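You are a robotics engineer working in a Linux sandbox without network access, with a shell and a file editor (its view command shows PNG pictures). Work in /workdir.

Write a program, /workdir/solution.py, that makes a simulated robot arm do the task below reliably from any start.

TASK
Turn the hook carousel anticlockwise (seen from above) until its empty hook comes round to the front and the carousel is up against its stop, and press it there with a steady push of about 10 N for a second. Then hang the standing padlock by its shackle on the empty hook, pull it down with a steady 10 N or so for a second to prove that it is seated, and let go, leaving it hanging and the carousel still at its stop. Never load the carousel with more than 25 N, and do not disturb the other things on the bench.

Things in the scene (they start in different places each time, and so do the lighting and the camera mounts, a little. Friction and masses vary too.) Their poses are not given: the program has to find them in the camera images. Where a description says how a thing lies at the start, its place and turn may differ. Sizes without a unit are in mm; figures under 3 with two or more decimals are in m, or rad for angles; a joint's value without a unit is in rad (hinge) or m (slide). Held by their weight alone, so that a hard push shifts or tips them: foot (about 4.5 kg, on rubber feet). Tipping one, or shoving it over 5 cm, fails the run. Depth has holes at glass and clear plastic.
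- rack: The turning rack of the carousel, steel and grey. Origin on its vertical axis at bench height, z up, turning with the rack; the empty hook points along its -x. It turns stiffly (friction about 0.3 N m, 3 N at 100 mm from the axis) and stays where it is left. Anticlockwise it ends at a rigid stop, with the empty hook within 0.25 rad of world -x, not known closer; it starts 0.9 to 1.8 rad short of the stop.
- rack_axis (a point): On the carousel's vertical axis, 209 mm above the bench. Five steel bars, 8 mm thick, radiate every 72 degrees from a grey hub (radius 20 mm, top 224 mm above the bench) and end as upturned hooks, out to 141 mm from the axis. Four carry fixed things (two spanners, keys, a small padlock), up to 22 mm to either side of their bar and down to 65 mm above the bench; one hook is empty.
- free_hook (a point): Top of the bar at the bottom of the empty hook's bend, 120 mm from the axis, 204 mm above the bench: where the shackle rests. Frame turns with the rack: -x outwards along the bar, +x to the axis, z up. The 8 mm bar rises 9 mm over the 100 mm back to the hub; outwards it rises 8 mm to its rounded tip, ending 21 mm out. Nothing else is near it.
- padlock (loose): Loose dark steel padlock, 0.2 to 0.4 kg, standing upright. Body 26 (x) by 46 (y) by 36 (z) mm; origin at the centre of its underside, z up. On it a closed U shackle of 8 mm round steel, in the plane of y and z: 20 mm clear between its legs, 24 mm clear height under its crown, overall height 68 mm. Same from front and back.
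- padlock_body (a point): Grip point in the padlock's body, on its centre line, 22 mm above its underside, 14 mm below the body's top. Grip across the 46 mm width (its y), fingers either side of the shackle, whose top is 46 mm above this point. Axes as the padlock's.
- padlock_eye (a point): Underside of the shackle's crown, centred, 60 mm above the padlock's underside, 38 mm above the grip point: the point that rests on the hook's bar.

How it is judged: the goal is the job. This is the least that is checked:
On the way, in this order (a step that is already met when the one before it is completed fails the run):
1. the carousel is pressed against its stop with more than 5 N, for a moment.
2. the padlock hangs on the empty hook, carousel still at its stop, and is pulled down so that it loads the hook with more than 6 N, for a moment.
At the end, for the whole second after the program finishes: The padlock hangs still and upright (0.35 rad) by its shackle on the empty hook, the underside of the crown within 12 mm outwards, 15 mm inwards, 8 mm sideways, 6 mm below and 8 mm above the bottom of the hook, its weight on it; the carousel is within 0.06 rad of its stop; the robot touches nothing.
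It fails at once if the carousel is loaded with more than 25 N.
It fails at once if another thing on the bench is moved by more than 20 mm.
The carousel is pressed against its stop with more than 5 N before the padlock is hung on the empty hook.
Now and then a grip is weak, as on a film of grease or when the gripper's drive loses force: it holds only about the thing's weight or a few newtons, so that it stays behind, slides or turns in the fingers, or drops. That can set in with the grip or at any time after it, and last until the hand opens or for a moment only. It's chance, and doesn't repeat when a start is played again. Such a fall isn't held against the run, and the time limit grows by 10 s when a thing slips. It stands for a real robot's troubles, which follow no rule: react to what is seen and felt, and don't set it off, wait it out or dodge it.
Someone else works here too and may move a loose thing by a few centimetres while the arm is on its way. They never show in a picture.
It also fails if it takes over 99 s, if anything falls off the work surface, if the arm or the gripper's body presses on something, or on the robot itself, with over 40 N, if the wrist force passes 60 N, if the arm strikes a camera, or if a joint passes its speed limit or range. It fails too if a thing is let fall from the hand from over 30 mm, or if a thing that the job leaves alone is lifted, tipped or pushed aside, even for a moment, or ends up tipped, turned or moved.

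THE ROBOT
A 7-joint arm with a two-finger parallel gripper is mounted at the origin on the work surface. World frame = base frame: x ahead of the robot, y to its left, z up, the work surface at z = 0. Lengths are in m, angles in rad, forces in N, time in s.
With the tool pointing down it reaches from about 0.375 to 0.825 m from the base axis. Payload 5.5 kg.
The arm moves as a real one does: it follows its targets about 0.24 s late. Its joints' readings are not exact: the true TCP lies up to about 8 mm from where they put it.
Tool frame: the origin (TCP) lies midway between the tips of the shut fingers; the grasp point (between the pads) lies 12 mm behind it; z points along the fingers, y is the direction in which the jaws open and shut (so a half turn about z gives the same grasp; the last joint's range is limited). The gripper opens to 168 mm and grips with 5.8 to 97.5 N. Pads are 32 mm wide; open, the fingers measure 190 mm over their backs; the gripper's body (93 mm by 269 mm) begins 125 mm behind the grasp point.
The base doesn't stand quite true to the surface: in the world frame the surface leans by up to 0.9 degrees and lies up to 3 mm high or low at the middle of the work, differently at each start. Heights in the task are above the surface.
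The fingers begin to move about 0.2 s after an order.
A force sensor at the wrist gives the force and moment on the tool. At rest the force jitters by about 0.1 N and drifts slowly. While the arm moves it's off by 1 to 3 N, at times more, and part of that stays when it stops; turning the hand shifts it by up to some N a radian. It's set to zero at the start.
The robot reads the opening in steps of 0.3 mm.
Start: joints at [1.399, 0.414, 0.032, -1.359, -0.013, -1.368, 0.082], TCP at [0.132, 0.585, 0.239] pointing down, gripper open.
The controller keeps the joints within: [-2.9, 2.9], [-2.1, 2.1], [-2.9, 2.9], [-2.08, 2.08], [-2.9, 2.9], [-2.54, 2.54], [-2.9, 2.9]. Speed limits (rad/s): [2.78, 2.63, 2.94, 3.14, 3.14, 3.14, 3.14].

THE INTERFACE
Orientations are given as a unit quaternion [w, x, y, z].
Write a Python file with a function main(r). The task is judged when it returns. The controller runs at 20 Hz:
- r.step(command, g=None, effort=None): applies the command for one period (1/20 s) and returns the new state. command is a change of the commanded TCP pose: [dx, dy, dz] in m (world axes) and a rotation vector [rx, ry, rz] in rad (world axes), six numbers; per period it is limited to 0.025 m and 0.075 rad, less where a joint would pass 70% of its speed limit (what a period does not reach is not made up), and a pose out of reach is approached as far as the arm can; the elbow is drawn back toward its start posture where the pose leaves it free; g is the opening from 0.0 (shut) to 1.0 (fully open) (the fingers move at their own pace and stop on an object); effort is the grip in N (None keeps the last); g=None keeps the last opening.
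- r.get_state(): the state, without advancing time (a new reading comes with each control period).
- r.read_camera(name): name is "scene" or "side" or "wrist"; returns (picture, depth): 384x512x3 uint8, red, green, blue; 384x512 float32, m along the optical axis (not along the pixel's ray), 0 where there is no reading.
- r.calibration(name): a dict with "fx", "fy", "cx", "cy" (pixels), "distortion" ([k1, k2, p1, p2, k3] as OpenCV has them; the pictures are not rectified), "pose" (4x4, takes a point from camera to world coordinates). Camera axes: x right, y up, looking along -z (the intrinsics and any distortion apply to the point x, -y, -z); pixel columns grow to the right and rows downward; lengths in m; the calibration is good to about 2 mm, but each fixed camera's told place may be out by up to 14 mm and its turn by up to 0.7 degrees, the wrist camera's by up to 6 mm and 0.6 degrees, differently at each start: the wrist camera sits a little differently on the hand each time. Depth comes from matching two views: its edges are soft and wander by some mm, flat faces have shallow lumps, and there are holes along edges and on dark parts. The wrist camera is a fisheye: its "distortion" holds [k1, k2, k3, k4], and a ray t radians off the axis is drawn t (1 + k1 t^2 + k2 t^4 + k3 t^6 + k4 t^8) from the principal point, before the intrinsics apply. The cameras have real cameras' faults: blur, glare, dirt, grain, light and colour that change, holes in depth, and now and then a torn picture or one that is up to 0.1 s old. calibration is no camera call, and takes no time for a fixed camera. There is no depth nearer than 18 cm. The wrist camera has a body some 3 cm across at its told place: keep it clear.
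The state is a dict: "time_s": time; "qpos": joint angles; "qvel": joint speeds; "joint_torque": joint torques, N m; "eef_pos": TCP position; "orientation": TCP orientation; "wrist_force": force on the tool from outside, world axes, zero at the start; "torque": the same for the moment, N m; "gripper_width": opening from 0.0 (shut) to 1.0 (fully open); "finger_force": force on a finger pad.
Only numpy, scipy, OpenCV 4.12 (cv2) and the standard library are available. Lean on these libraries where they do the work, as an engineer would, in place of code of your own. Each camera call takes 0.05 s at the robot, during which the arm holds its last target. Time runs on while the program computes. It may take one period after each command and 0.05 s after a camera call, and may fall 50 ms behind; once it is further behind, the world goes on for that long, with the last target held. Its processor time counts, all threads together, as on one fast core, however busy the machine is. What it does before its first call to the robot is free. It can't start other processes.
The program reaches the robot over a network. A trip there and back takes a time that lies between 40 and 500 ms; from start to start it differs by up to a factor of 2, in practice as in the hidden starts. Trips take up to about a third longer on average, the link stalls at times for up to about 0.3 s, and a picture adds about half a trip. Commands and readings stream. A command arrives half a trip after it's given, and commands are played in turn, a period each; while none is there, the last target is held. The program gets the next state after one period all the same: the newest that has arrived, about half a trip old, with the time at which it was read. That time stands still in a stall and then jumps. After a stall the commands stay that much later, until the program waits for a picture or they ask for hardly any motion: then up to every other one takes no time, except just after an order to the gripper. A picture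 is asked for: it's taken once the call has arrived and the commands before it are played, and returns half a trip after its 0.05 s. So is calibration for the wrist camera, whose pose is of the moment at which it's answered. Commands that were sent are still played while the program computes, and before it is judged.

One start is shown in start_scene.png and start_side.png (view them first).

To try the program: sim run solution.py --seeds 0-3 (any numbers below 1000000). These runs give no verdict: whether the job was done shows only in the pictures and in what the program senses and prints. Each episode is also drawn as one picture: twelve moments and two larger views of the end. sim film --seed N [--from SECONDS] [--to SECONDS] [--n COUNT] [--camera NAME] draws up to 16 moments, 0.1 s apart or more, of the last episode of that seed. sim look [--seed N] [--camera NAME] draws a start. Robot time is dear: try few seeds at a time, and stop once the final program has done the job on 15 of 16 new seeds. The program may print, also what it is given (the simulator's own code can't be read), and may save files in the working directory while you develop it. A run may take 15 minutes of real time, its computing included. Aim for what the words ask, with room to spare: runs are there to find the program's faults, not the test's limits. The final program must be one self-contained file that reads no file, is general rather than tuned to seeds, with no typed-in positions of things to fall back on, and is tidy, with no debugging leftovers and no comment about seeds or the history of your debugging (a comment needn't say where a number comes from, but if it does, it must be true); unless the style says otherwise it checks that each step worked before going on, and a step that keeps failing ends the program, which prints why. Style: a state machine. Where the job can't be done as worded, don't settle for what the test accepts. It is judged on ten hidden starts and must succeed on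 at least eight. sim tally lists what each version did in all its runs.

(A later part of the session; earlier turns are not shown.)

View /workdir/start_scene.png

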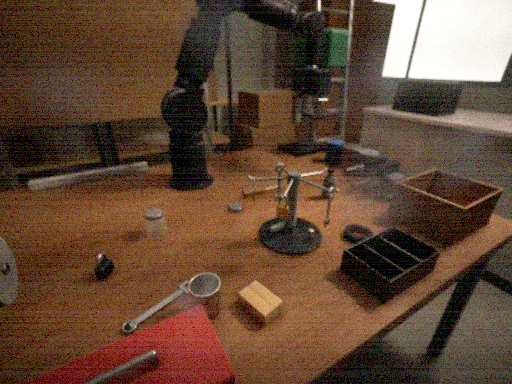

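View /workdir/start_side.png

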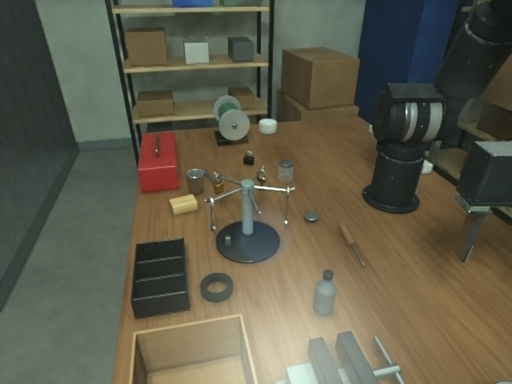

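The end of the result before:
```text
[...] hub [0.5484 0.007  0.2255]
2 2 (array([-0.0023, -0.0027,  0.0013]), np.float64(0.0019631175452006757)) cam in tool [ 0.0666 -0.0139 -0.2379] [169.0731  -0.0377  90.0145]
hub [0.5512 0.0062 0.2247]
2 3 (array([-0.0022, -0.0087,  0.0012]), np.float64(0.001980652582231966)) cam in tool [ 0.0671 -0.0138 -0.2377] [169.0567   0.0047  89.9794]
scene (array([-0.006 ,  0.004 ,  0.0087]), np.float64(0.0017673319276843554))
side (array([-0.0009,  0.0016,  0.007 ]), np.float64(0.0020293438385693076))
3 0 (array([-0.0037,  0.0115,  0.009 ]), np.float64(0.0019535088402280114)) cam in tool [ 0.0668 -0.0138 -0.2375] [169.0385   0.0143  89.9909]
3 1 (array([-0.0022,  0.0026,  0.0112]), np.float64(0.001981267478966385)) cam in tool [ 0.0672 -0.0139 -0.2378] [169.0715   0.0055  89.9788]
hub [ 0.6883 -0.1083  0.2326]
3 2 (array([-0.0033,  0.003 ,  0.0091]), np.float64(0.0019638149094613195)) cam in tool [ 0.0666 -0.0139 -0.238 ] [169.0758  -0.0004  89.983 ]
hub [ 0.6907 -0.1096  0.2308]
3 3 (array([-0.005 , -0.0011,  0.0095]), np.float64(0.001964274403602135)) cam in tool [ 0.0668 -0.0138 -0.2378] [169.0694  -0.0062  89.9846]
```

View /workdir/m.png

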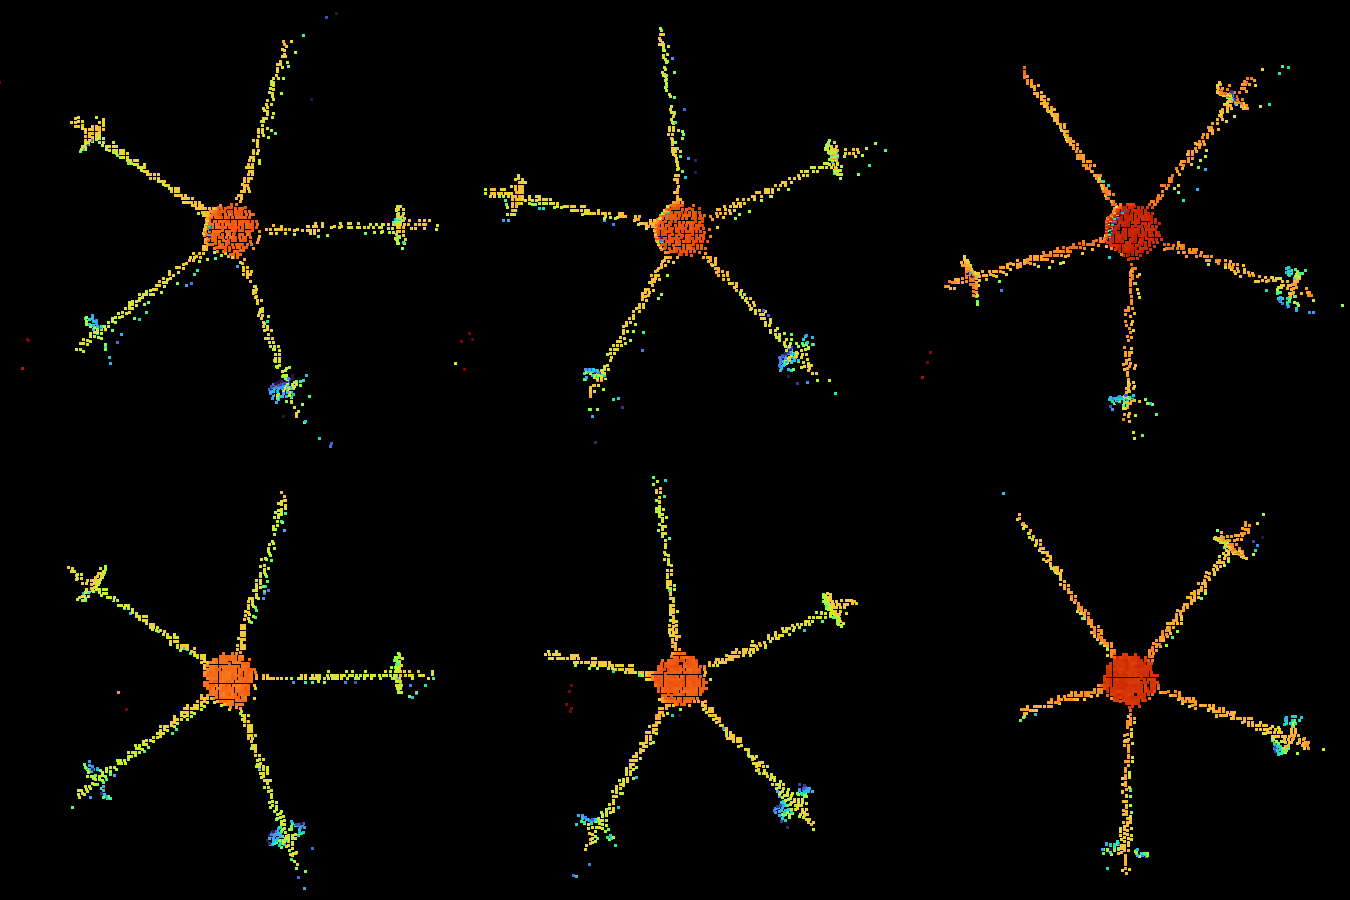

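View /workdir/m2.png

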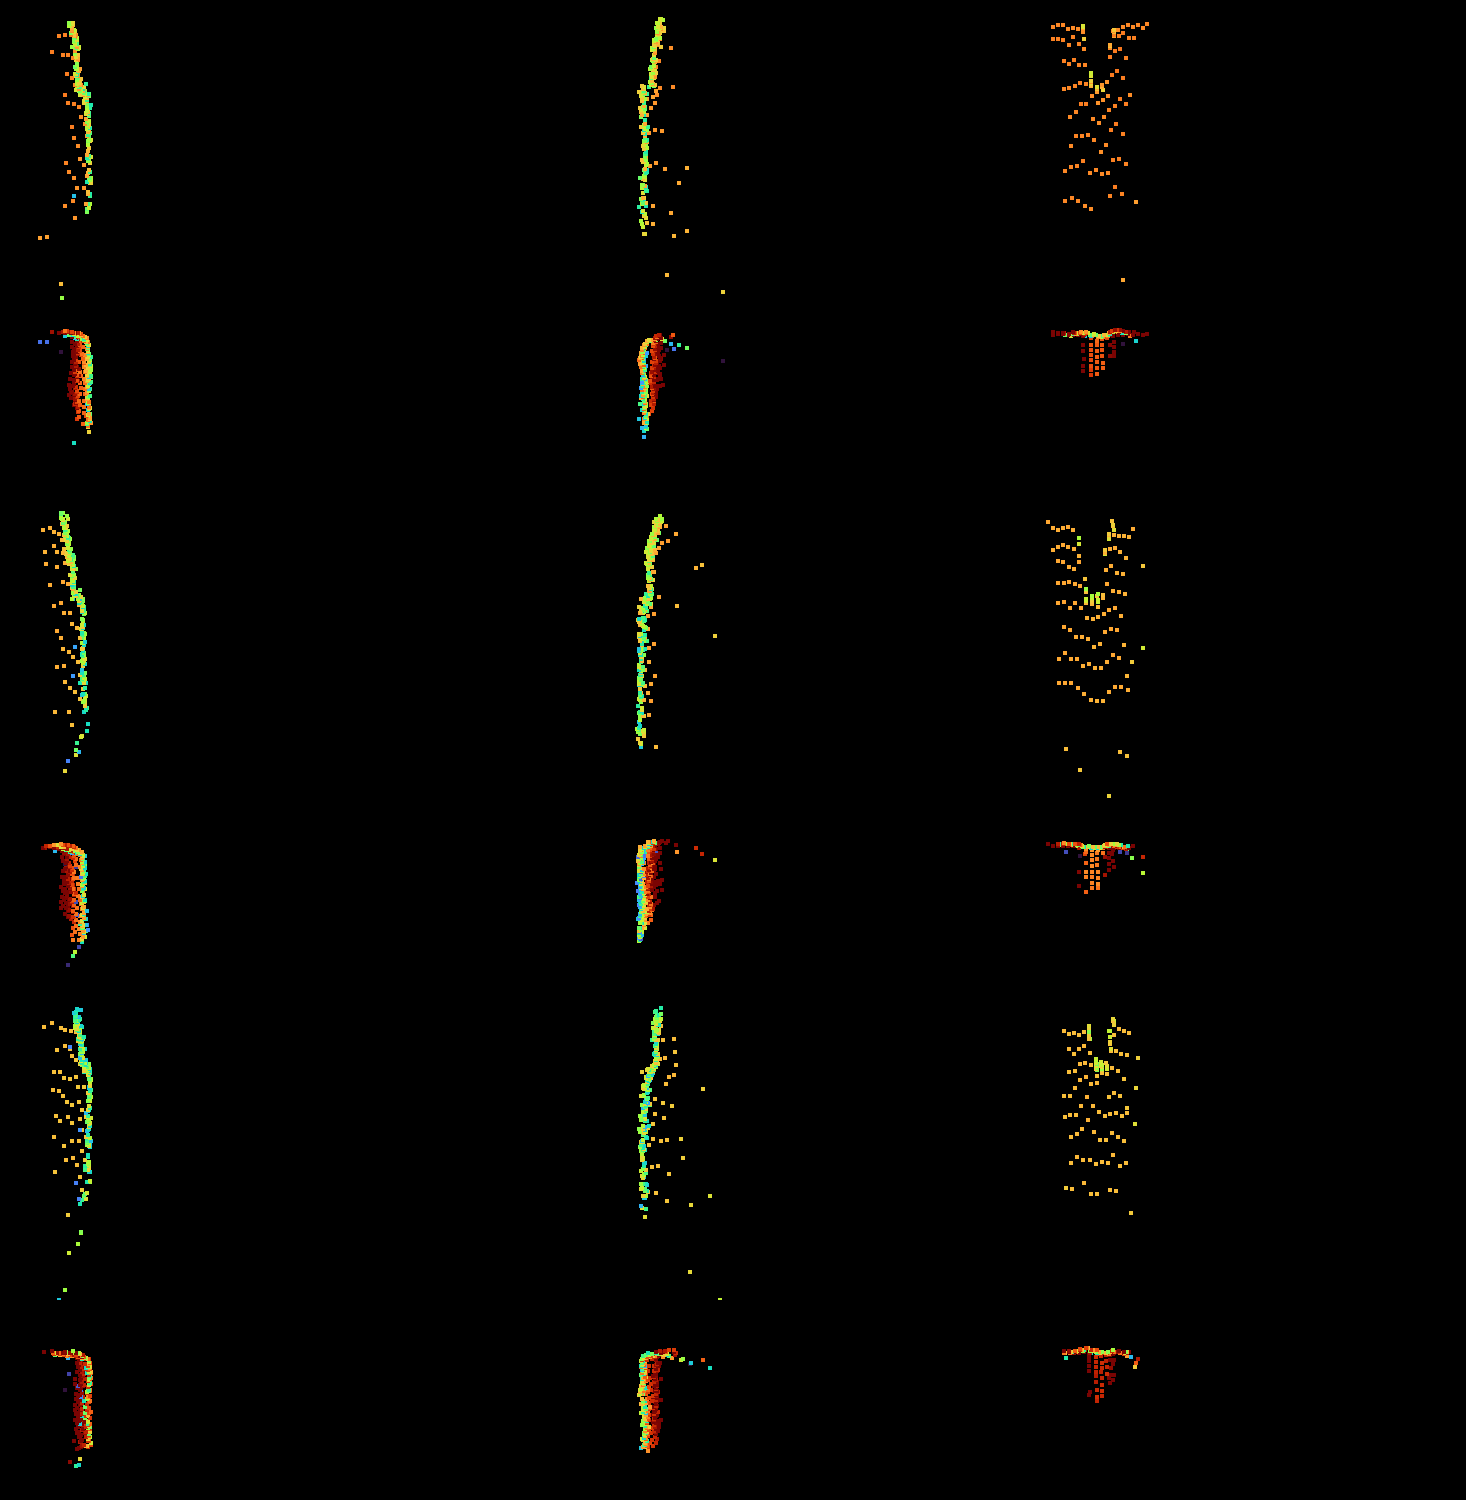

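```bash
cd /workdir; cat > an2.py <<'E'
exec(open('an1.py').read().split('rows=[]')[0])
rows=[]
for k in (1,2,3):
  o=pickle.load(open(f'data/a{k}.pkl','rb'))
  ims=[]
  for c,f,fish in [(o['scene'][0],o['scene'][1][0],0),(o['side'][0],o['side'][1][0],0),(o['w'][1][0],o['w'][1][1],1),(o['w'][0][0],o['w'][0][1],1),(o['w'][3][0],o['w'][3][1],1)]:
    P=cloud(c,f[1],fish);ok=f[1]>0;pl,_=plane(P[ok]);P[...,2]-=(P[...,0]-.55)*pl[0]+P[...,1]*pl[1]+pl[2]
    ims.append(top(P,ok&(P[...,2]>.012),.3,.85,-.5,.5,.0016,zmax=.09,dot=2))
  rows.append(np.hstack(ims))
cv2.imwrite('m.png',np.vstack(rows))
E
python3 an2.py
```

View /workdir/m.png

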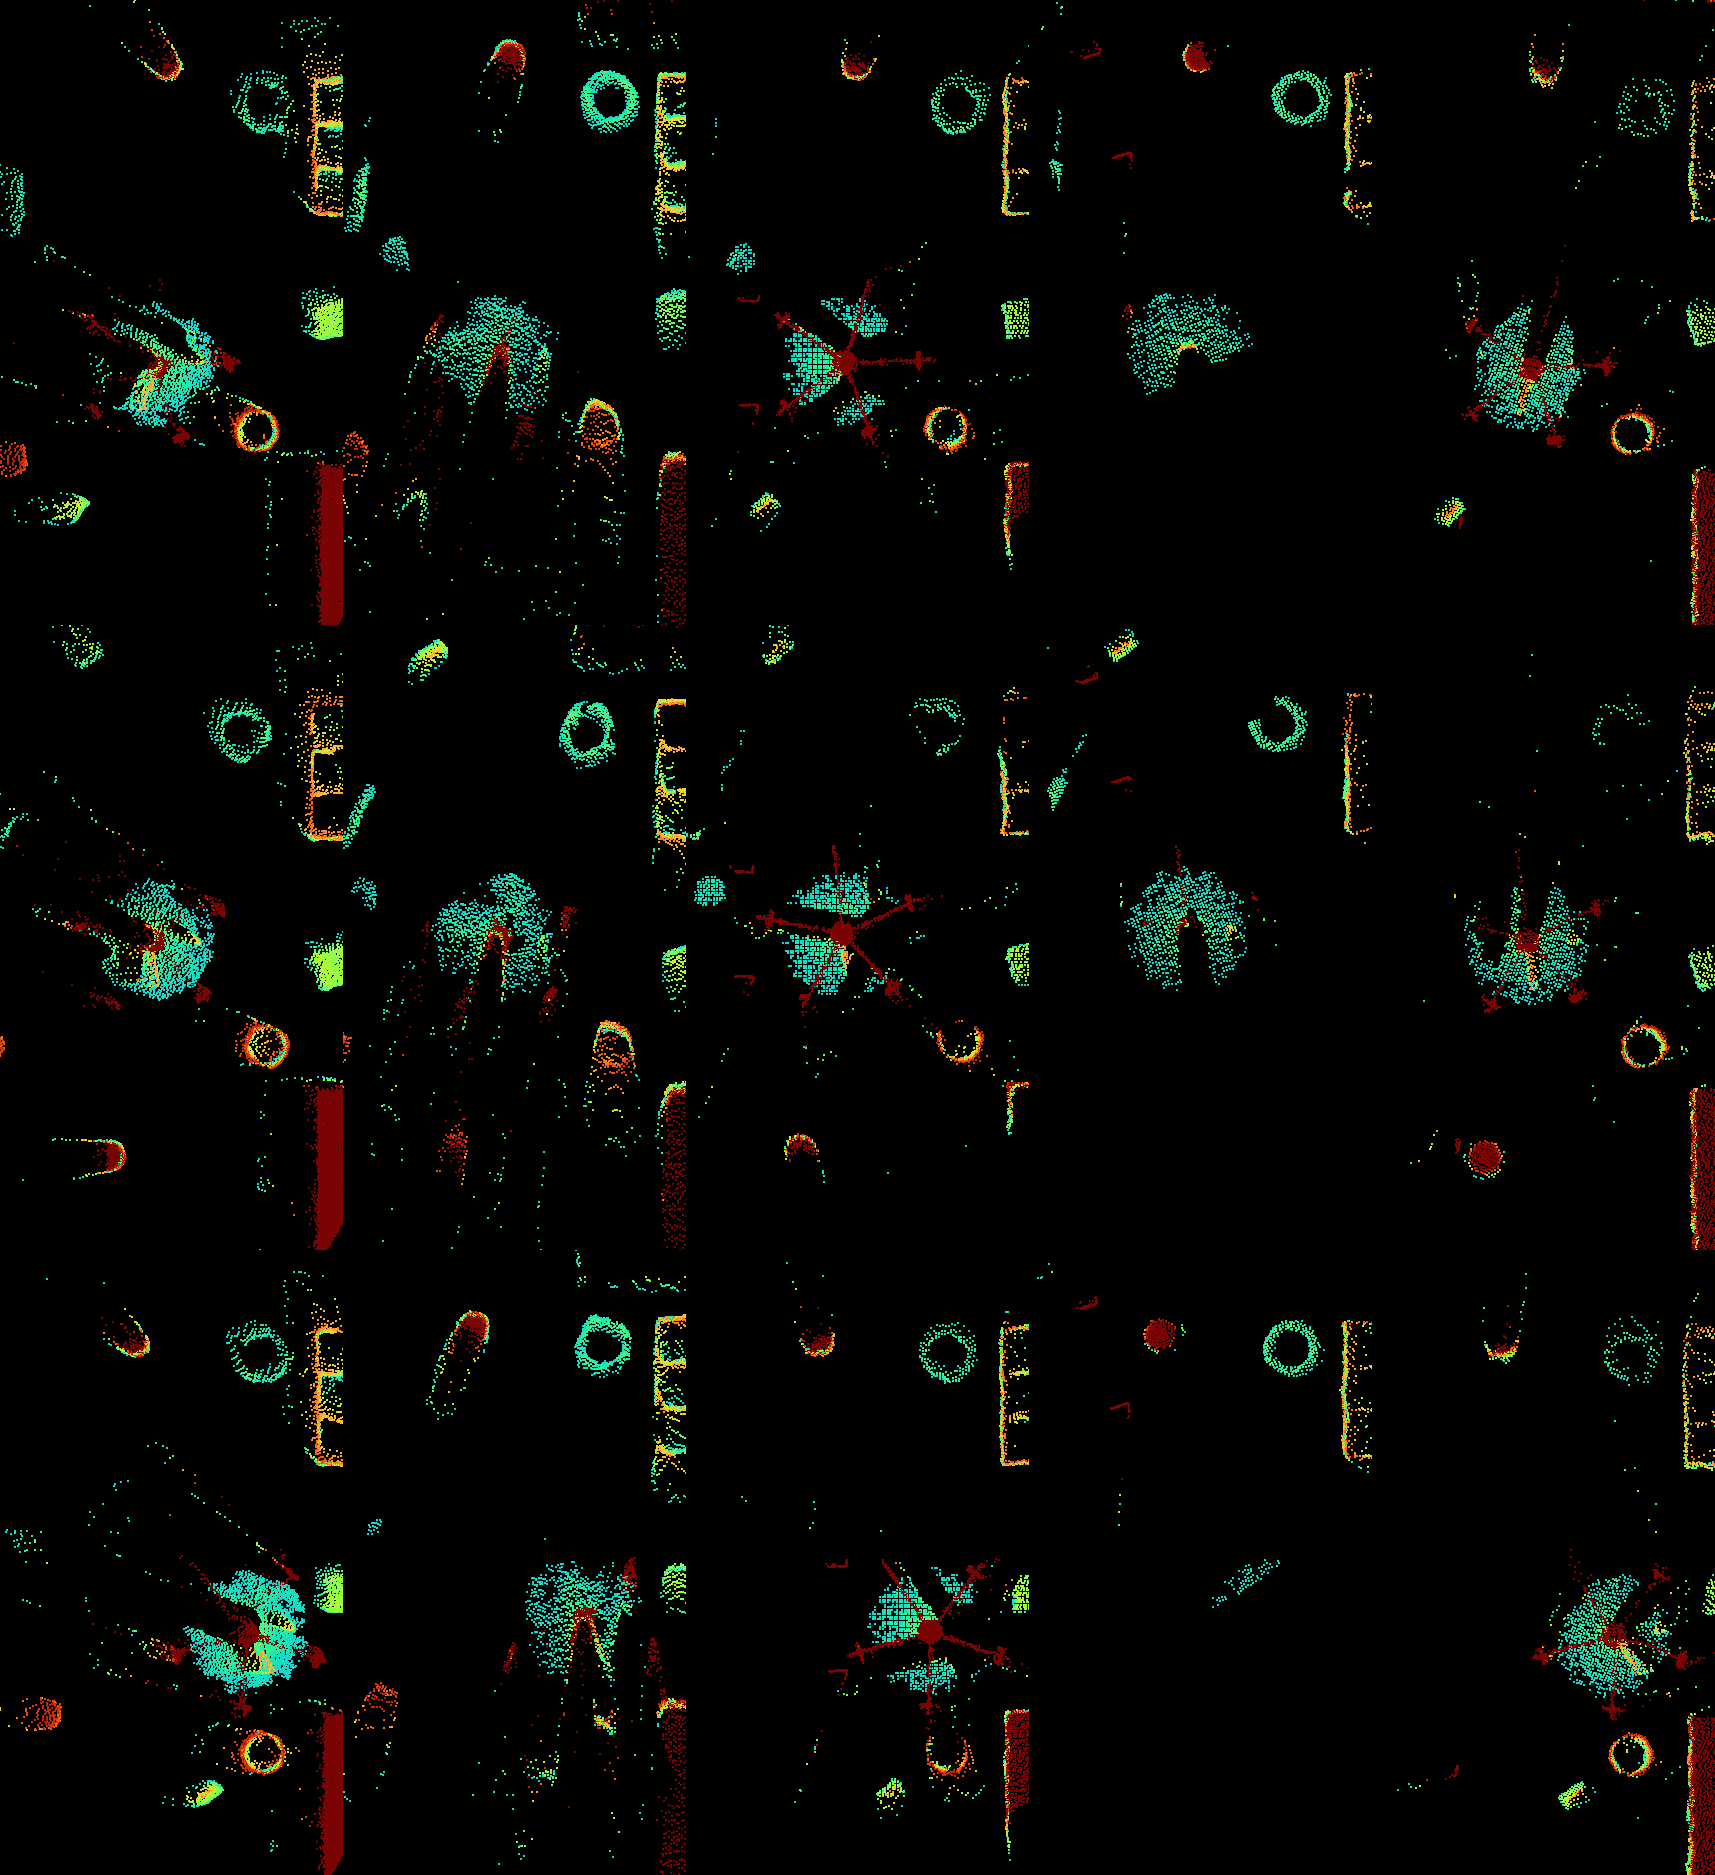

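```bash
cd /workdir; cat > exp2.py <<'E'
import numpy as np, pickle, time, os, cv2
src=open('/workdir/cap1.py').read().split('def main')[0]; exec(src)
def plane(P):
    Q=P[(abs(P[:,2])<.04)&(P[:,0]>.2)&(P[:,0]<.9)&(abs(P[:,1])<.6)][::3]
    m=np.ones(len(Q),bool);A=np.c_[Q[:,0],Q[:,1],np.ones(len(Q))]
    for t in (.02,.01,.006,.004,.004):
        c=np.linalg.lstsq(A[m],Q[m,2],rcond=None)[0];m=abs(A@c-Q[:,2])<t
    return c
def main(r):
    out={}
    c=r.calibration('scene');d=r.read_camera('scene')[1];P=cloud(c,d,False)[d>0]
    Q=P[(P[:,2]>.17)&(P[:,2]<.26)&(abs(P[:,1])<.3)&(P[:,0]>.35)&(P[:,0]<.9)]
    H,xe,ye=np.histogram2d(Q[:,0],Q[:,1],[np.arange(.35,.9,.005),np.arange(-.3,.3,.005)])
    i,j=np.unravel_index(ni.gaussian_filter(H,3).argmax(),H.shape);cx,cy=xe[i],ye[j];print(cx,cy)
    a=A(r);out['w']=[]
    def snap(t=.6):
        a.wait(t);f=r.read_camera('wrist');c=r.calibration('wrist');a.step();out['w'].append((c,f,a.s))
        P=cloud(c,f[1],True)[f[1]>0];pl=plane(P);return P,pl
    def rack(P,pl,c):
        h=P[:,2]-P[:,:2]@pl[:2]-pl[2]
        Q=P[(h>.215)&(h<.235)];m=np.array(c)
        for rr in(.05,.035,.024,.024,.024): m=Q[np.linalg.norm(Q[:,:2]-m[:2],axis=1)<rr].mean(0)
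        z=(P[:,0]-m[0])+1j*(P[:,1]-m[1]);k=(h>.19)&(h<.22)&(abs(z)>.04)&(abs(z)<.1)
        th=np.angle(np.exp(5j*np.angle(z[k])).sum())/5
        ths=(th+np.arange(5)*2*np.pi/5)%(2*np.pi);n=[]
        for t in ths:
            w=z*np.exp(-1j*t);n.append(((h>.1)&(h<.23)&(w.real>.105)&(w.real<.135)&(abs(w.imag)>.007)&(abs(w.imag)<.025)).sum())
        print(m,ths,n);return m,ths,np.array(n)
    a.move([.2,.55,.30])
    a.move([cx-.16,cy+.01,.27],down(0),v=.4);P,pl=snap()
    m,ths,n=rack(P,pl,[cx,cy]);n[(ths<1)|(ths>2.6)]=999;th=ths[n.argmin()]
    def pose(t,z,rr=.095): return np.array([m[0]+rr*np.cos(t),m[1]+rr*np.sin(t),m[2]-.224+z]),down(t-np.pi)
    a.wait(.05,g=.04/.168,e=5.8)
    a.move(*pose(th,.26));a.move(*pose(th,.187),v=.1);snap()
    i0=len(a.log)
    t=th;f0=a.s['wrist_force'].copy()
    while t<np.pi-.15: t+=.02;a.step(*pose(t,.187))
    while t<3.7:
        t+=.003;a.step(*pose(t,.187))
        if np.linalg.norm(a.s['wrist_force']-f0)>9 or a.s['gripper_width']*.168>.05:break
    a.wait(1.5)
    a.wait(1.5,e=10)
    a.wait(.2)
    for _ in range(20): t-=.003;a.step(*pose(t,.187))
    a.wait(.5)
    for p,q,s in a.log[i0::2]: print('%.2f'%s['time_s'],'cmd %.4f'%(.095*(np.arctan2(p[1]-m[1],p[0]-m[0])%6.2832)),'act %.4f'%(.095*(np.arctan2(s['eef_pos'][1]-m[1],s['eef_pos'][0]-m[0])%6.2832)),(s['wrist_force']-f0).round(1),'w %.1f'%(s['gripper_width']*168),'ff %.1f'%s['finger_force'])
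    a.move(*pose(t-.08,.187));a.move(*pose(t-.08,.27));a.wait(.05,g=1)
    a.move([m[0]-.16,m[1],.27],down(0));P,pl=snap()
    m,ths,n=rack(P,pl,m);th=ths[abs(ths-np.pi).argmin()]
    h=P[:,2]-P[:,:2]@pl[:2]-pl[2]
    Q=P[(h>.028)&(h<.07)&(np.linalg.norm(P[:,:2]-[.47,-.31],axis=1)<.05)];pp=Q.mean(0);zb=pp[:2]@pl[:2]+pl[2]
    a.move([pp[0]-.02,pp[1],.27]);a.move([pp[0]-.02,pp[1],zb+.10]);P,pl=snap()
    h=P[:,2]-P[:,:2]@pl[:2]-pl[2]
    Q=P[(h>.028)&(h<.075)&(np.linalg.norm(P[:,:2]-pp[:2],axis=1)<.04)];pp=Q.mean(0);v=np.linalg.svd(Q[:,:2]-pp[:2])[2][1];yaw=np.arctan(v[1]/v[0]);print(pp,yaw)
    a.move([pp[0],pp[1],zb+.10],down(yaw));snap();a.wait(.05,g=.6)
    a.move([pp[0],pp[1],zb+.015],v=.15);snap()
    i0=len(a.log)
    a.wait(1.5,g=0,e=60);snap(.1)
    a.move([pp[0],pp[1],zb+.1],v=.15);snap()
    for p,q,s in a.log[i0::2]: print('%.2f'%s['time_s'],(s['wrist_force']).round(1),s['torque'].round(2),'w %.1f'%(s['gripper_width']*168),'ff %.1f'%s['finger_force'])
    a.move([pp[0],pp[1],.27]);a.move(*pose(th,.27,.18));a.move(*pose(th,.172,.18));snap();snap(.1)
    a.move(*pose(th,.172,.165));snap()
    out['log']=a.log
    pickle.dump(out,open(f'/workdir/data/b0.pkl','wb'))
E
time sim run exp2.py --seeds 5
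```

```text
seed 5: stopped at 28.49 s: the arm or the gripper's body pressed on something with over 40 N (gripper body/arm wrist3 on rack_c6) (28.49 s)
  peaks (forces smoothed over 0.04 s; joint_speed as a share of its limit): {'wrist_N': 53.98, 'joint_speed': 0.38}
  printed:
    0.5550000000000002 -0.0949999999999998
    [ 0.55315042 -0.07966054  0.22470992] [0.02465869 1.28129575 2.53793282 3.79456988 5.05120694] [np.int64(29), np.int64(5), np.int64(18), np.int64(14), np.int64(30)]
    8.29 cmd 0.1236 act 0.1216 [ 0.1  0.1 -0. ] w 40.0 ff 0.0
    8.39 cmd 0.1274 act 0.1217 [ 0.2 -0.  -0. ] w 40.0 ff 0.0
    8.49 cmd 0.1312 act 0.1220 [ 0.5 -0.  -0.1] w 40.0 ff 0.0
    8.59 cmd 0.1350 act 0.1239 [0.8 1.1 0. ] w 40.0 ff 0.0
    8.69 cmd 0.1388 act 0.1269 [ 1.2 -0.8 -1.1] w 40.0 ff 0.0
    8.79 cmd 0.1426 act 0.1302 [ 1.6 -0.   0.5] w 40.0 ff 0.0
    8.89 cmd 0.1464 act 0.1336 [0.6 0.1 0.8] w 40.0 ff 0.0
    8.99 cmd 0.1502 act 0.1373 [-0.3 -0.8  0.6] w 40.0 ff 0.0
    9.09 cmd 0.1540 act 0.1404 [ 2.6 -0.9 -0.5] w 40.0 ff 1.5
    9.19 cmd 0.1578 act 0.1441 [ 3.  -0.4 -0.8] w 40.0 ff 1.5
    9.29 cmd 0.1616 act 0.1478 [ 3.1 -0.4 -1.1] w 40.0 ff 1.5
    9.39 cmd 0.1654 act 0.1515 [ 3.6  0.7 -1.8] w 40.0 ff 1.5
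    9.49 cmd 0.1692 act 0.1553 [ 3.5  0.7 -0.9] w 40.0 ff 1.5
    9.59 cmd 0.1730 act 0.1591 [ 2.7  0.7 -0.1] w 40.0 ff 1.5
    9.69 cmd 0.1768 act 0.1628 [ 4.   1.7 -0.2] w 40.0 ff 1.5
    9.79 cmd 0.1806 act 0.1666 [ 3.9  0.9 -1.2] w 40.0 ff 1.5
    9.89 cmd 0.1844 act 0.1703 [ 2.9  3.4 -0.3] w 40.0 ff 1.5
    9.99 cmd 0.1882 act 0.1741 [ 3.4  2.7 -0.9] w 40.0 ff 1.6
    10.09 cmd 0.1920 act 0.1779 [ 2.8  3.5 -0.3] w 40.0 ff 1.6
    10.19 cmd 0.1958 act 0.1816 [ 3.2  3.9 -1.2] w 40.0 ff 1.6
    10.29 cmd 0.1996 act 0.1854 [ 1.5  3.6 -2.3] w 40.0 ff 1.6
    10.39 cmd 0.2034 act 0.1892 [ 2.2  3.9 -1.3] w 40.0 ff 1.6
    10.49 cmd 0.2072 act 0.1930 [ 2.1  4.9 -1.3] w 40.0 ff 1.6
    10.59 cmd 0.2110 act 0.1968 [ 2.   4.3 -1. ] w 40.0 ff 1.6
    10.69 cmd 0.2148 act 0.2006 [ 1.   4.7 -1.9] w 40.0 ff 1.6
    10.79 cmd 0.2186 act 0.2044 [ 2.7  4.3 -2.1] w 40.0 ff 1.6
    10.89 cmd 0.2224 act 0.2082 [ 1.   4.3 -2. ] w 40.0 ff 1.6
    10.99 cmd 0.2262 act 0.2120 [ 1.4  4.4 -1.1] w 40.0 ff 1.6
    11.09 cmd 0.2300 act 0.2158 [ 2.   5.1 -1.3] w 40.0 ff 1.6
    11.19 cmd 0.2338 act 0.2196 [ 1.5  4.8 -1.9] w 40.0 ff 1.6
    11.29 cmd 0.2376 act 0.2234 [ 0.3  5.9 -2.8] w 40.0 ff 1.6
    11.39 cmd 0.2414 act 0.2272 [ 0.9  4.9 -2.3] w 40.0 ff 1.6
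    11.49 cmd 0.2452 act 0.2309 [ 0.7  5.  -2.2] w 40.0 ff 1.6
    11.59 cmd 0.2490 act 0.2346 [ 2.   4.8 -2.5] w 40.0 ff 1.6
    11.69 cmd 0.2528 act 0.2382 [ 0.9  3.1 -1.8] w 40.0 ff 1.5
    11.79 cmd 0.2566 act 0.2416 [ 0.6  2.7 -2.8] w 40.0 ff 1.5
    11.89 cmd 0.2604 act 0.2451 [ 2.2  1.8 -2.7] w 40.0 ff 1.5
    11.99 cmd 0.2642 act 0.2485 [ 2.7  3.  -3.5] w 40.0 ff 1.5
    12.09 cmd 0.2680 act 0.2518 [ 3.1  3.3 -3. ] w 40.0 ff 1.5
    12.19 cmd 0.2718 act 0.2552 [ 2.8  1.9 -2.2] w 40.0 ff 1.5
    12.29 cmd 0.2756 act 0.2587 [ 2.1  3.7 -3.1] w 40.0 ff 1.5
    12.39 cmd 0.2794 act 0.2626 [ 2.2  2.6 -2.8] w 40.0 ff 1.5
    12.49 cmd 0.2832 act 0.2666 [ 0.8  3.8 -2.9] w 40.0 ff 1.5
    12.59 cmd 0.2854 act 0.2704 [ 0.6  3.6 -3.4] w 40.0 ff 1.6
    12.69 cmd 0.2860 act 0.2743 [ 0.1  3.6 -3.4] w 40.0 ff 1.6
    12.79 cmd 0.2865 act 0.2780 [-0.1  3.1 -2.2] w 40.0 ff 1.5
    12.89 cmd 0.2871 act 0.2807 [-0.3  3.4 -3.4] w 40.0 ff 1.5
    12.99 cmd 0.2877 act 0.2832 [-0.5  3.3 -3.2] w 40.0 ff 1.4
    13.09 cmd 0.2883 act 0.2853 [ 0.7  3.5 -2.8] w 40.0 ff 1.4
    13.19 cmd 0.2888 act 0.2866 [ 1.   3.  -3.3] w 40.0 ff 1.4
    13.29 cmd 0.2894 act 0.2872 [ 2.1  2.8 -2.4] w 40.0 ff 1.3
    13.39 cmd 0.2900 act 0.2878 [ 1.3  2.4 -2. ] w 40.0 ff 1.3
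    13.49 cmd 0.2905 act 0.2883 [-0.6  3.   0. ] w 40.0 ff 1.4
    13.59 cmd 0.2911 act 0.2888 [-1.8  4.   1.7] w 40.0 ff 1.4
    13.69 cmd 0.2917 act 0.2894 [-1.9  3.3  0.9] w 40.0 ff 1.4
    13.79 cmd 0.2922 act 0.2900 [-2.2  3.3  0.9] w 40.0 ff 1.4
    13.89 cmd 0.2928 act 0.2906 [-2.3  3.6  0.9] w 40.0 ff 1.4
    13.99 cmd 0.2934 act 0.2911 [-2.   3.6  0.7] w 40.0 ff 1.4
    14.09 cmd 0.2940 act 0.2917 [-2.7  3.5  0.6] w 40.0 ff 1.4
    14.19 cmd 0.2945 act 0.2923 [-2.4  4.1  0.4] w 40.0 ff 1.4
    14.29 cmd 0.2951 act 0.2929 [-2.2  3.7 -0.2] w 40.0 ff 1.4
    14.39 cmd 0.2957 act 0.2935 [-1.9  3.3 -0.4] w 40.0 ff 1.4
    14.49 cmd 0.2962 act 0.2940 [-2.4  3.6 -0.2] w 40.0 ff 1.4
    14.59 cmd 0.2968 act 0.2946 [-2.4  3.7 -0.4] w 40.0 ff 1.4
    14.69 cmd 0.2974 act 0.2952 [-2.1  3.5 -0.5] w 40.0 ff 1.4
    14.79 cmd 0.2979 act 0.2958 [-2.7  3.2 -0.7] w 40.0 ff 1.4
    14.89 cmd 0.2985 act 0.2963 [-1.7  3.  -1. ] w 40.0 ff 1.4
    14.99 cmd 0.2991 act 0.2969 [-0.9  3.8 -1.3] w 40.0 ff 1.4
    15.09 cmd 0.2997 act 0.2975 [-1.   3.9 -1.6] w 40.0 ff 1.4
    15.19 cmd 0.3002 act 0.2980 [-1.4  3.4 -1.5] w 40.0 ff 1.4
    15.29 cmd 0.3008 act 0.2986 [-0.9  2.9 -2.3] w 40.0 ff 1.4
    15.39 cmd 0.3014 act 0.2992 [ 0.1  3.1 -2.5] w 40.0 ff 1.4
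    15.49 cmd 0.3019 act 0.2997 [-0.3  3.1 -2.4] w 40.0 ff 1.3
    15.59 cmd 0.3025 act 0.3003 [ 0.1  2.8 -2.6] w 40.0 ff 1.3
    15.69 cmd 0.3031 act 0.3009 [ 0.8  3.  -2.5] w 40.0 ff 1.3
    15.79 cmd 0.3036 act 0.3014 [ 0.7  2.9 -2.7] w 40.0 ff 1.3
    15.89 cmd 0.3042 act 0.3019 [ 0.9  4.5 -3.1] w 40.0 ff 2.3
    15.99 cmd 0.3048 act 0.3020 [ 1.   7.1 -2.7] w 40.0 ff 3.5
    16.09 cmd 0.3051 act 0.3020 [ 1.   9.9 -1.7] w 40.0 ff 4.7
    16.19 cmd 0.3051 act 0.3021 [ 1.7 11.9 -2.5] w 40.3 ff 5.9
    16.29 cmd 0.3051 act 0.3024 [ 2.5 12.  -2.4] w 40.9 ff 5.9
    16.39 cmd 0.3051 act 0.3027 [ 2.6 12.1 -2.7] w 41.5 ff 6.0
    16.49 cmd 0.3051 act 0.3030 [ 2.9 12.3 -2.8] w 42.2 ff 6.0
    16.59 cmd 0.3051 act 0.3033 [ 1.3 11.5 -3.1] w 41.2 ff 5.5
    16.69 cmd 0.3051 act 0.3036 [ 1.4 12.2 -1.6] w 40.3 ff 5.9
    16.79 cmd 0.3051 act 0.3038 [ 1.2 12.1 -1.2] w 40.3 ff 5.9
    16.89 cmd 0.3051 act 0.3040 [ 0.4 11.9 -1.5] w 40.3 ff 5.8
    16.99 cmd 0.3051 act 0.3043 [ 1.2 12.1 -1.6] w 40.6 ff 5.8
    17.09 cmd 0.3051 act 0.3045 [ 1.4 12.1 -1.8] w 40.9 ff 5.9
    17.19 cmd 0.3051 act 0.3047 [ 1.8 12.  -2.5] w 41.5 ff 5.9
    17.29 cmd 0.3051 act 0.3049 [ 2.1 12.  -2.6] w 41.8 ff 5.9
    17.39 cmd 0.3051 act 0.3051 [ 1.9 12.3 -2.5] w 42.2 ff 5.9
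    17.49 cmd 0.3051 act 0.3053 [ 2.4 12.1 -2.9] w 42.5 ff 6.0
    17.59 cmd 0.3051 act 0.3055 [ 0.3 10.7 -2.7] w 40.9 ff 5.4
    17.69 cmd 0.3051 act 0.3057 [ 0.3 11.8 -2.2] w 40.3 ff 5.7
    17.79 cmd 0.3051 act 0.3057 [ 1.  12.  -1.7] w 40.3 ff 5.7
    17.89 cmd 0.3051 act 0.3057 [ 0.5 11.3 -2.7] w 40.3 ff 5.7
    17.99 cmd 0.3051 act 0.3057 [ 0.7 11.6 -2.3] w 40.3 ff 5.6
    18.09 cmd 0.3051 act 0.3056 [ 0.7 11.3 -1.9] w 40.3 ff 5.6
    18.19 cmd 0.3051 act 0.3057 [ 0.5 11.6 -2.1] w 40.3 ff 5.6
    18.29 cmd 0.3051 act 0.3057 [ 0.4 11.5 -2.1] w 40.3 ff 5.6
    18.39 cmd 0.3051 act 0.3057 [ 0.5 11.4 -2.2] w 40.3 ff 5.6
    18.49 cmd 0.3051 act 0.3057 [ 0.5 11.6 -2.2] w 40.3 ff 5.6
    18.59 cmd 0.3051 act 0.3056 [ 0.6 11.5 -2.3] w 40.3 ff 5.6
    18.69 cmd 0.3051 act 0.3056 [ 0.5 11.6 -2.2] w 40.3 ff 5.6
    18.79 cmd 0.3051 act 0.3056 [ 0.7 11.5 -2. ] w 40.3 ff 5.6
    18.89 cmd 0.3051 act 0.3056 [ 0.3 11.7 -2. ] w 40.3 ff 5.6
    18.99 cmd 0.3051 act 0.3057 [ 0.3 11.2 -2.3] w 40.3 ff 5.6
    19.09 cmd 0.3051 act 0.3057 [ 0.4 11.6 -2.2] w 40.3 ff 5.6
    19.19 cmd 0.3051 act 0.3057 [ 0.3 11.5 -2.2] w 40.3 ff 5.6
    19.29 cmd 0.3048 act 0.3057 [ 0.5 11.4 -2.1] w 40.3 ff 5.6
    19.39 cmd 0.3042 act 0.3056 [ 0.4 11.5 -2.1] w 40.3 ff 5.6
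    19.49 cmd 0.3036 act 0.3056 [ 0.4 11.1 -2.1] w 40.3 ff 5.4
    19.59 cmd 0.3031 act 0.3055 [ 0.8  9.1 -2.2] w 40.0 ff 4.3
    19.69 cmd 0.3025 act 0.3054 [ 0.1  6.1 -2.7] w 40.0 ff 2.7
    19.79 cmd 0.3019 act 0.3052 [-0.   2.7 -1.8] w 40.0 ff 1.1
    19.89 cmd 0.3014 act 0.3045 [ 0.3  0.4 -0.2] w 40.0 ff 0.0
    19.99 cmd 0.3008 act 0.3032 [ 0.5 -0.4  0.3] w 40.0 ff 0.0
    20.09 cmd 0.3002 act 0.3020 [-0.1 -0.4  0.2] w 40.0 ff 0.0
    20.19 cmd 0.2997 act 0.3013 [ 0.4 -0.1  0.2] w 40.0 ff 0.0
    20.29 cmd 0.2994 act 0.3007 [-0.   0.2 -0.3] w 40.0 ff 0.0
    20.39 cmd 0.2994 act 0.3001 [0.5 0.  0.3] w 40.0 ff 0.0
    20.49 cmd 0.2994 act 0.2997 [0.5 0.1 0.1] w 40.0 ff 0.0
    20.59 cmd 0.2994 act 0.2994 [0.5 0.2 0.1] w 40.0 ff 0.0
    20.69 cmd 0.2994 act 0.2992 [ 0.4 -0.5 -0.2] w 40.0 ff 0.0
    [ 0.55188333 -0.08038768  0.22466107] [0.54083018 1.79746724 3.0541043  4.31074136 5.56737842] [np.int64(44), np.int64(26), np.int64(0), np.int64(26), np.int64(13)]
    [ 0.42693124 -0.3117611   0.03861212] -0.7639232458191195
seed 5 drawn, picture: /workdir/pics/film_5_5.png
1 run

real	0m45.451s
user	0m0.051s
sys	0m0.012s
```

View /workdir/pics/film_5_5.png

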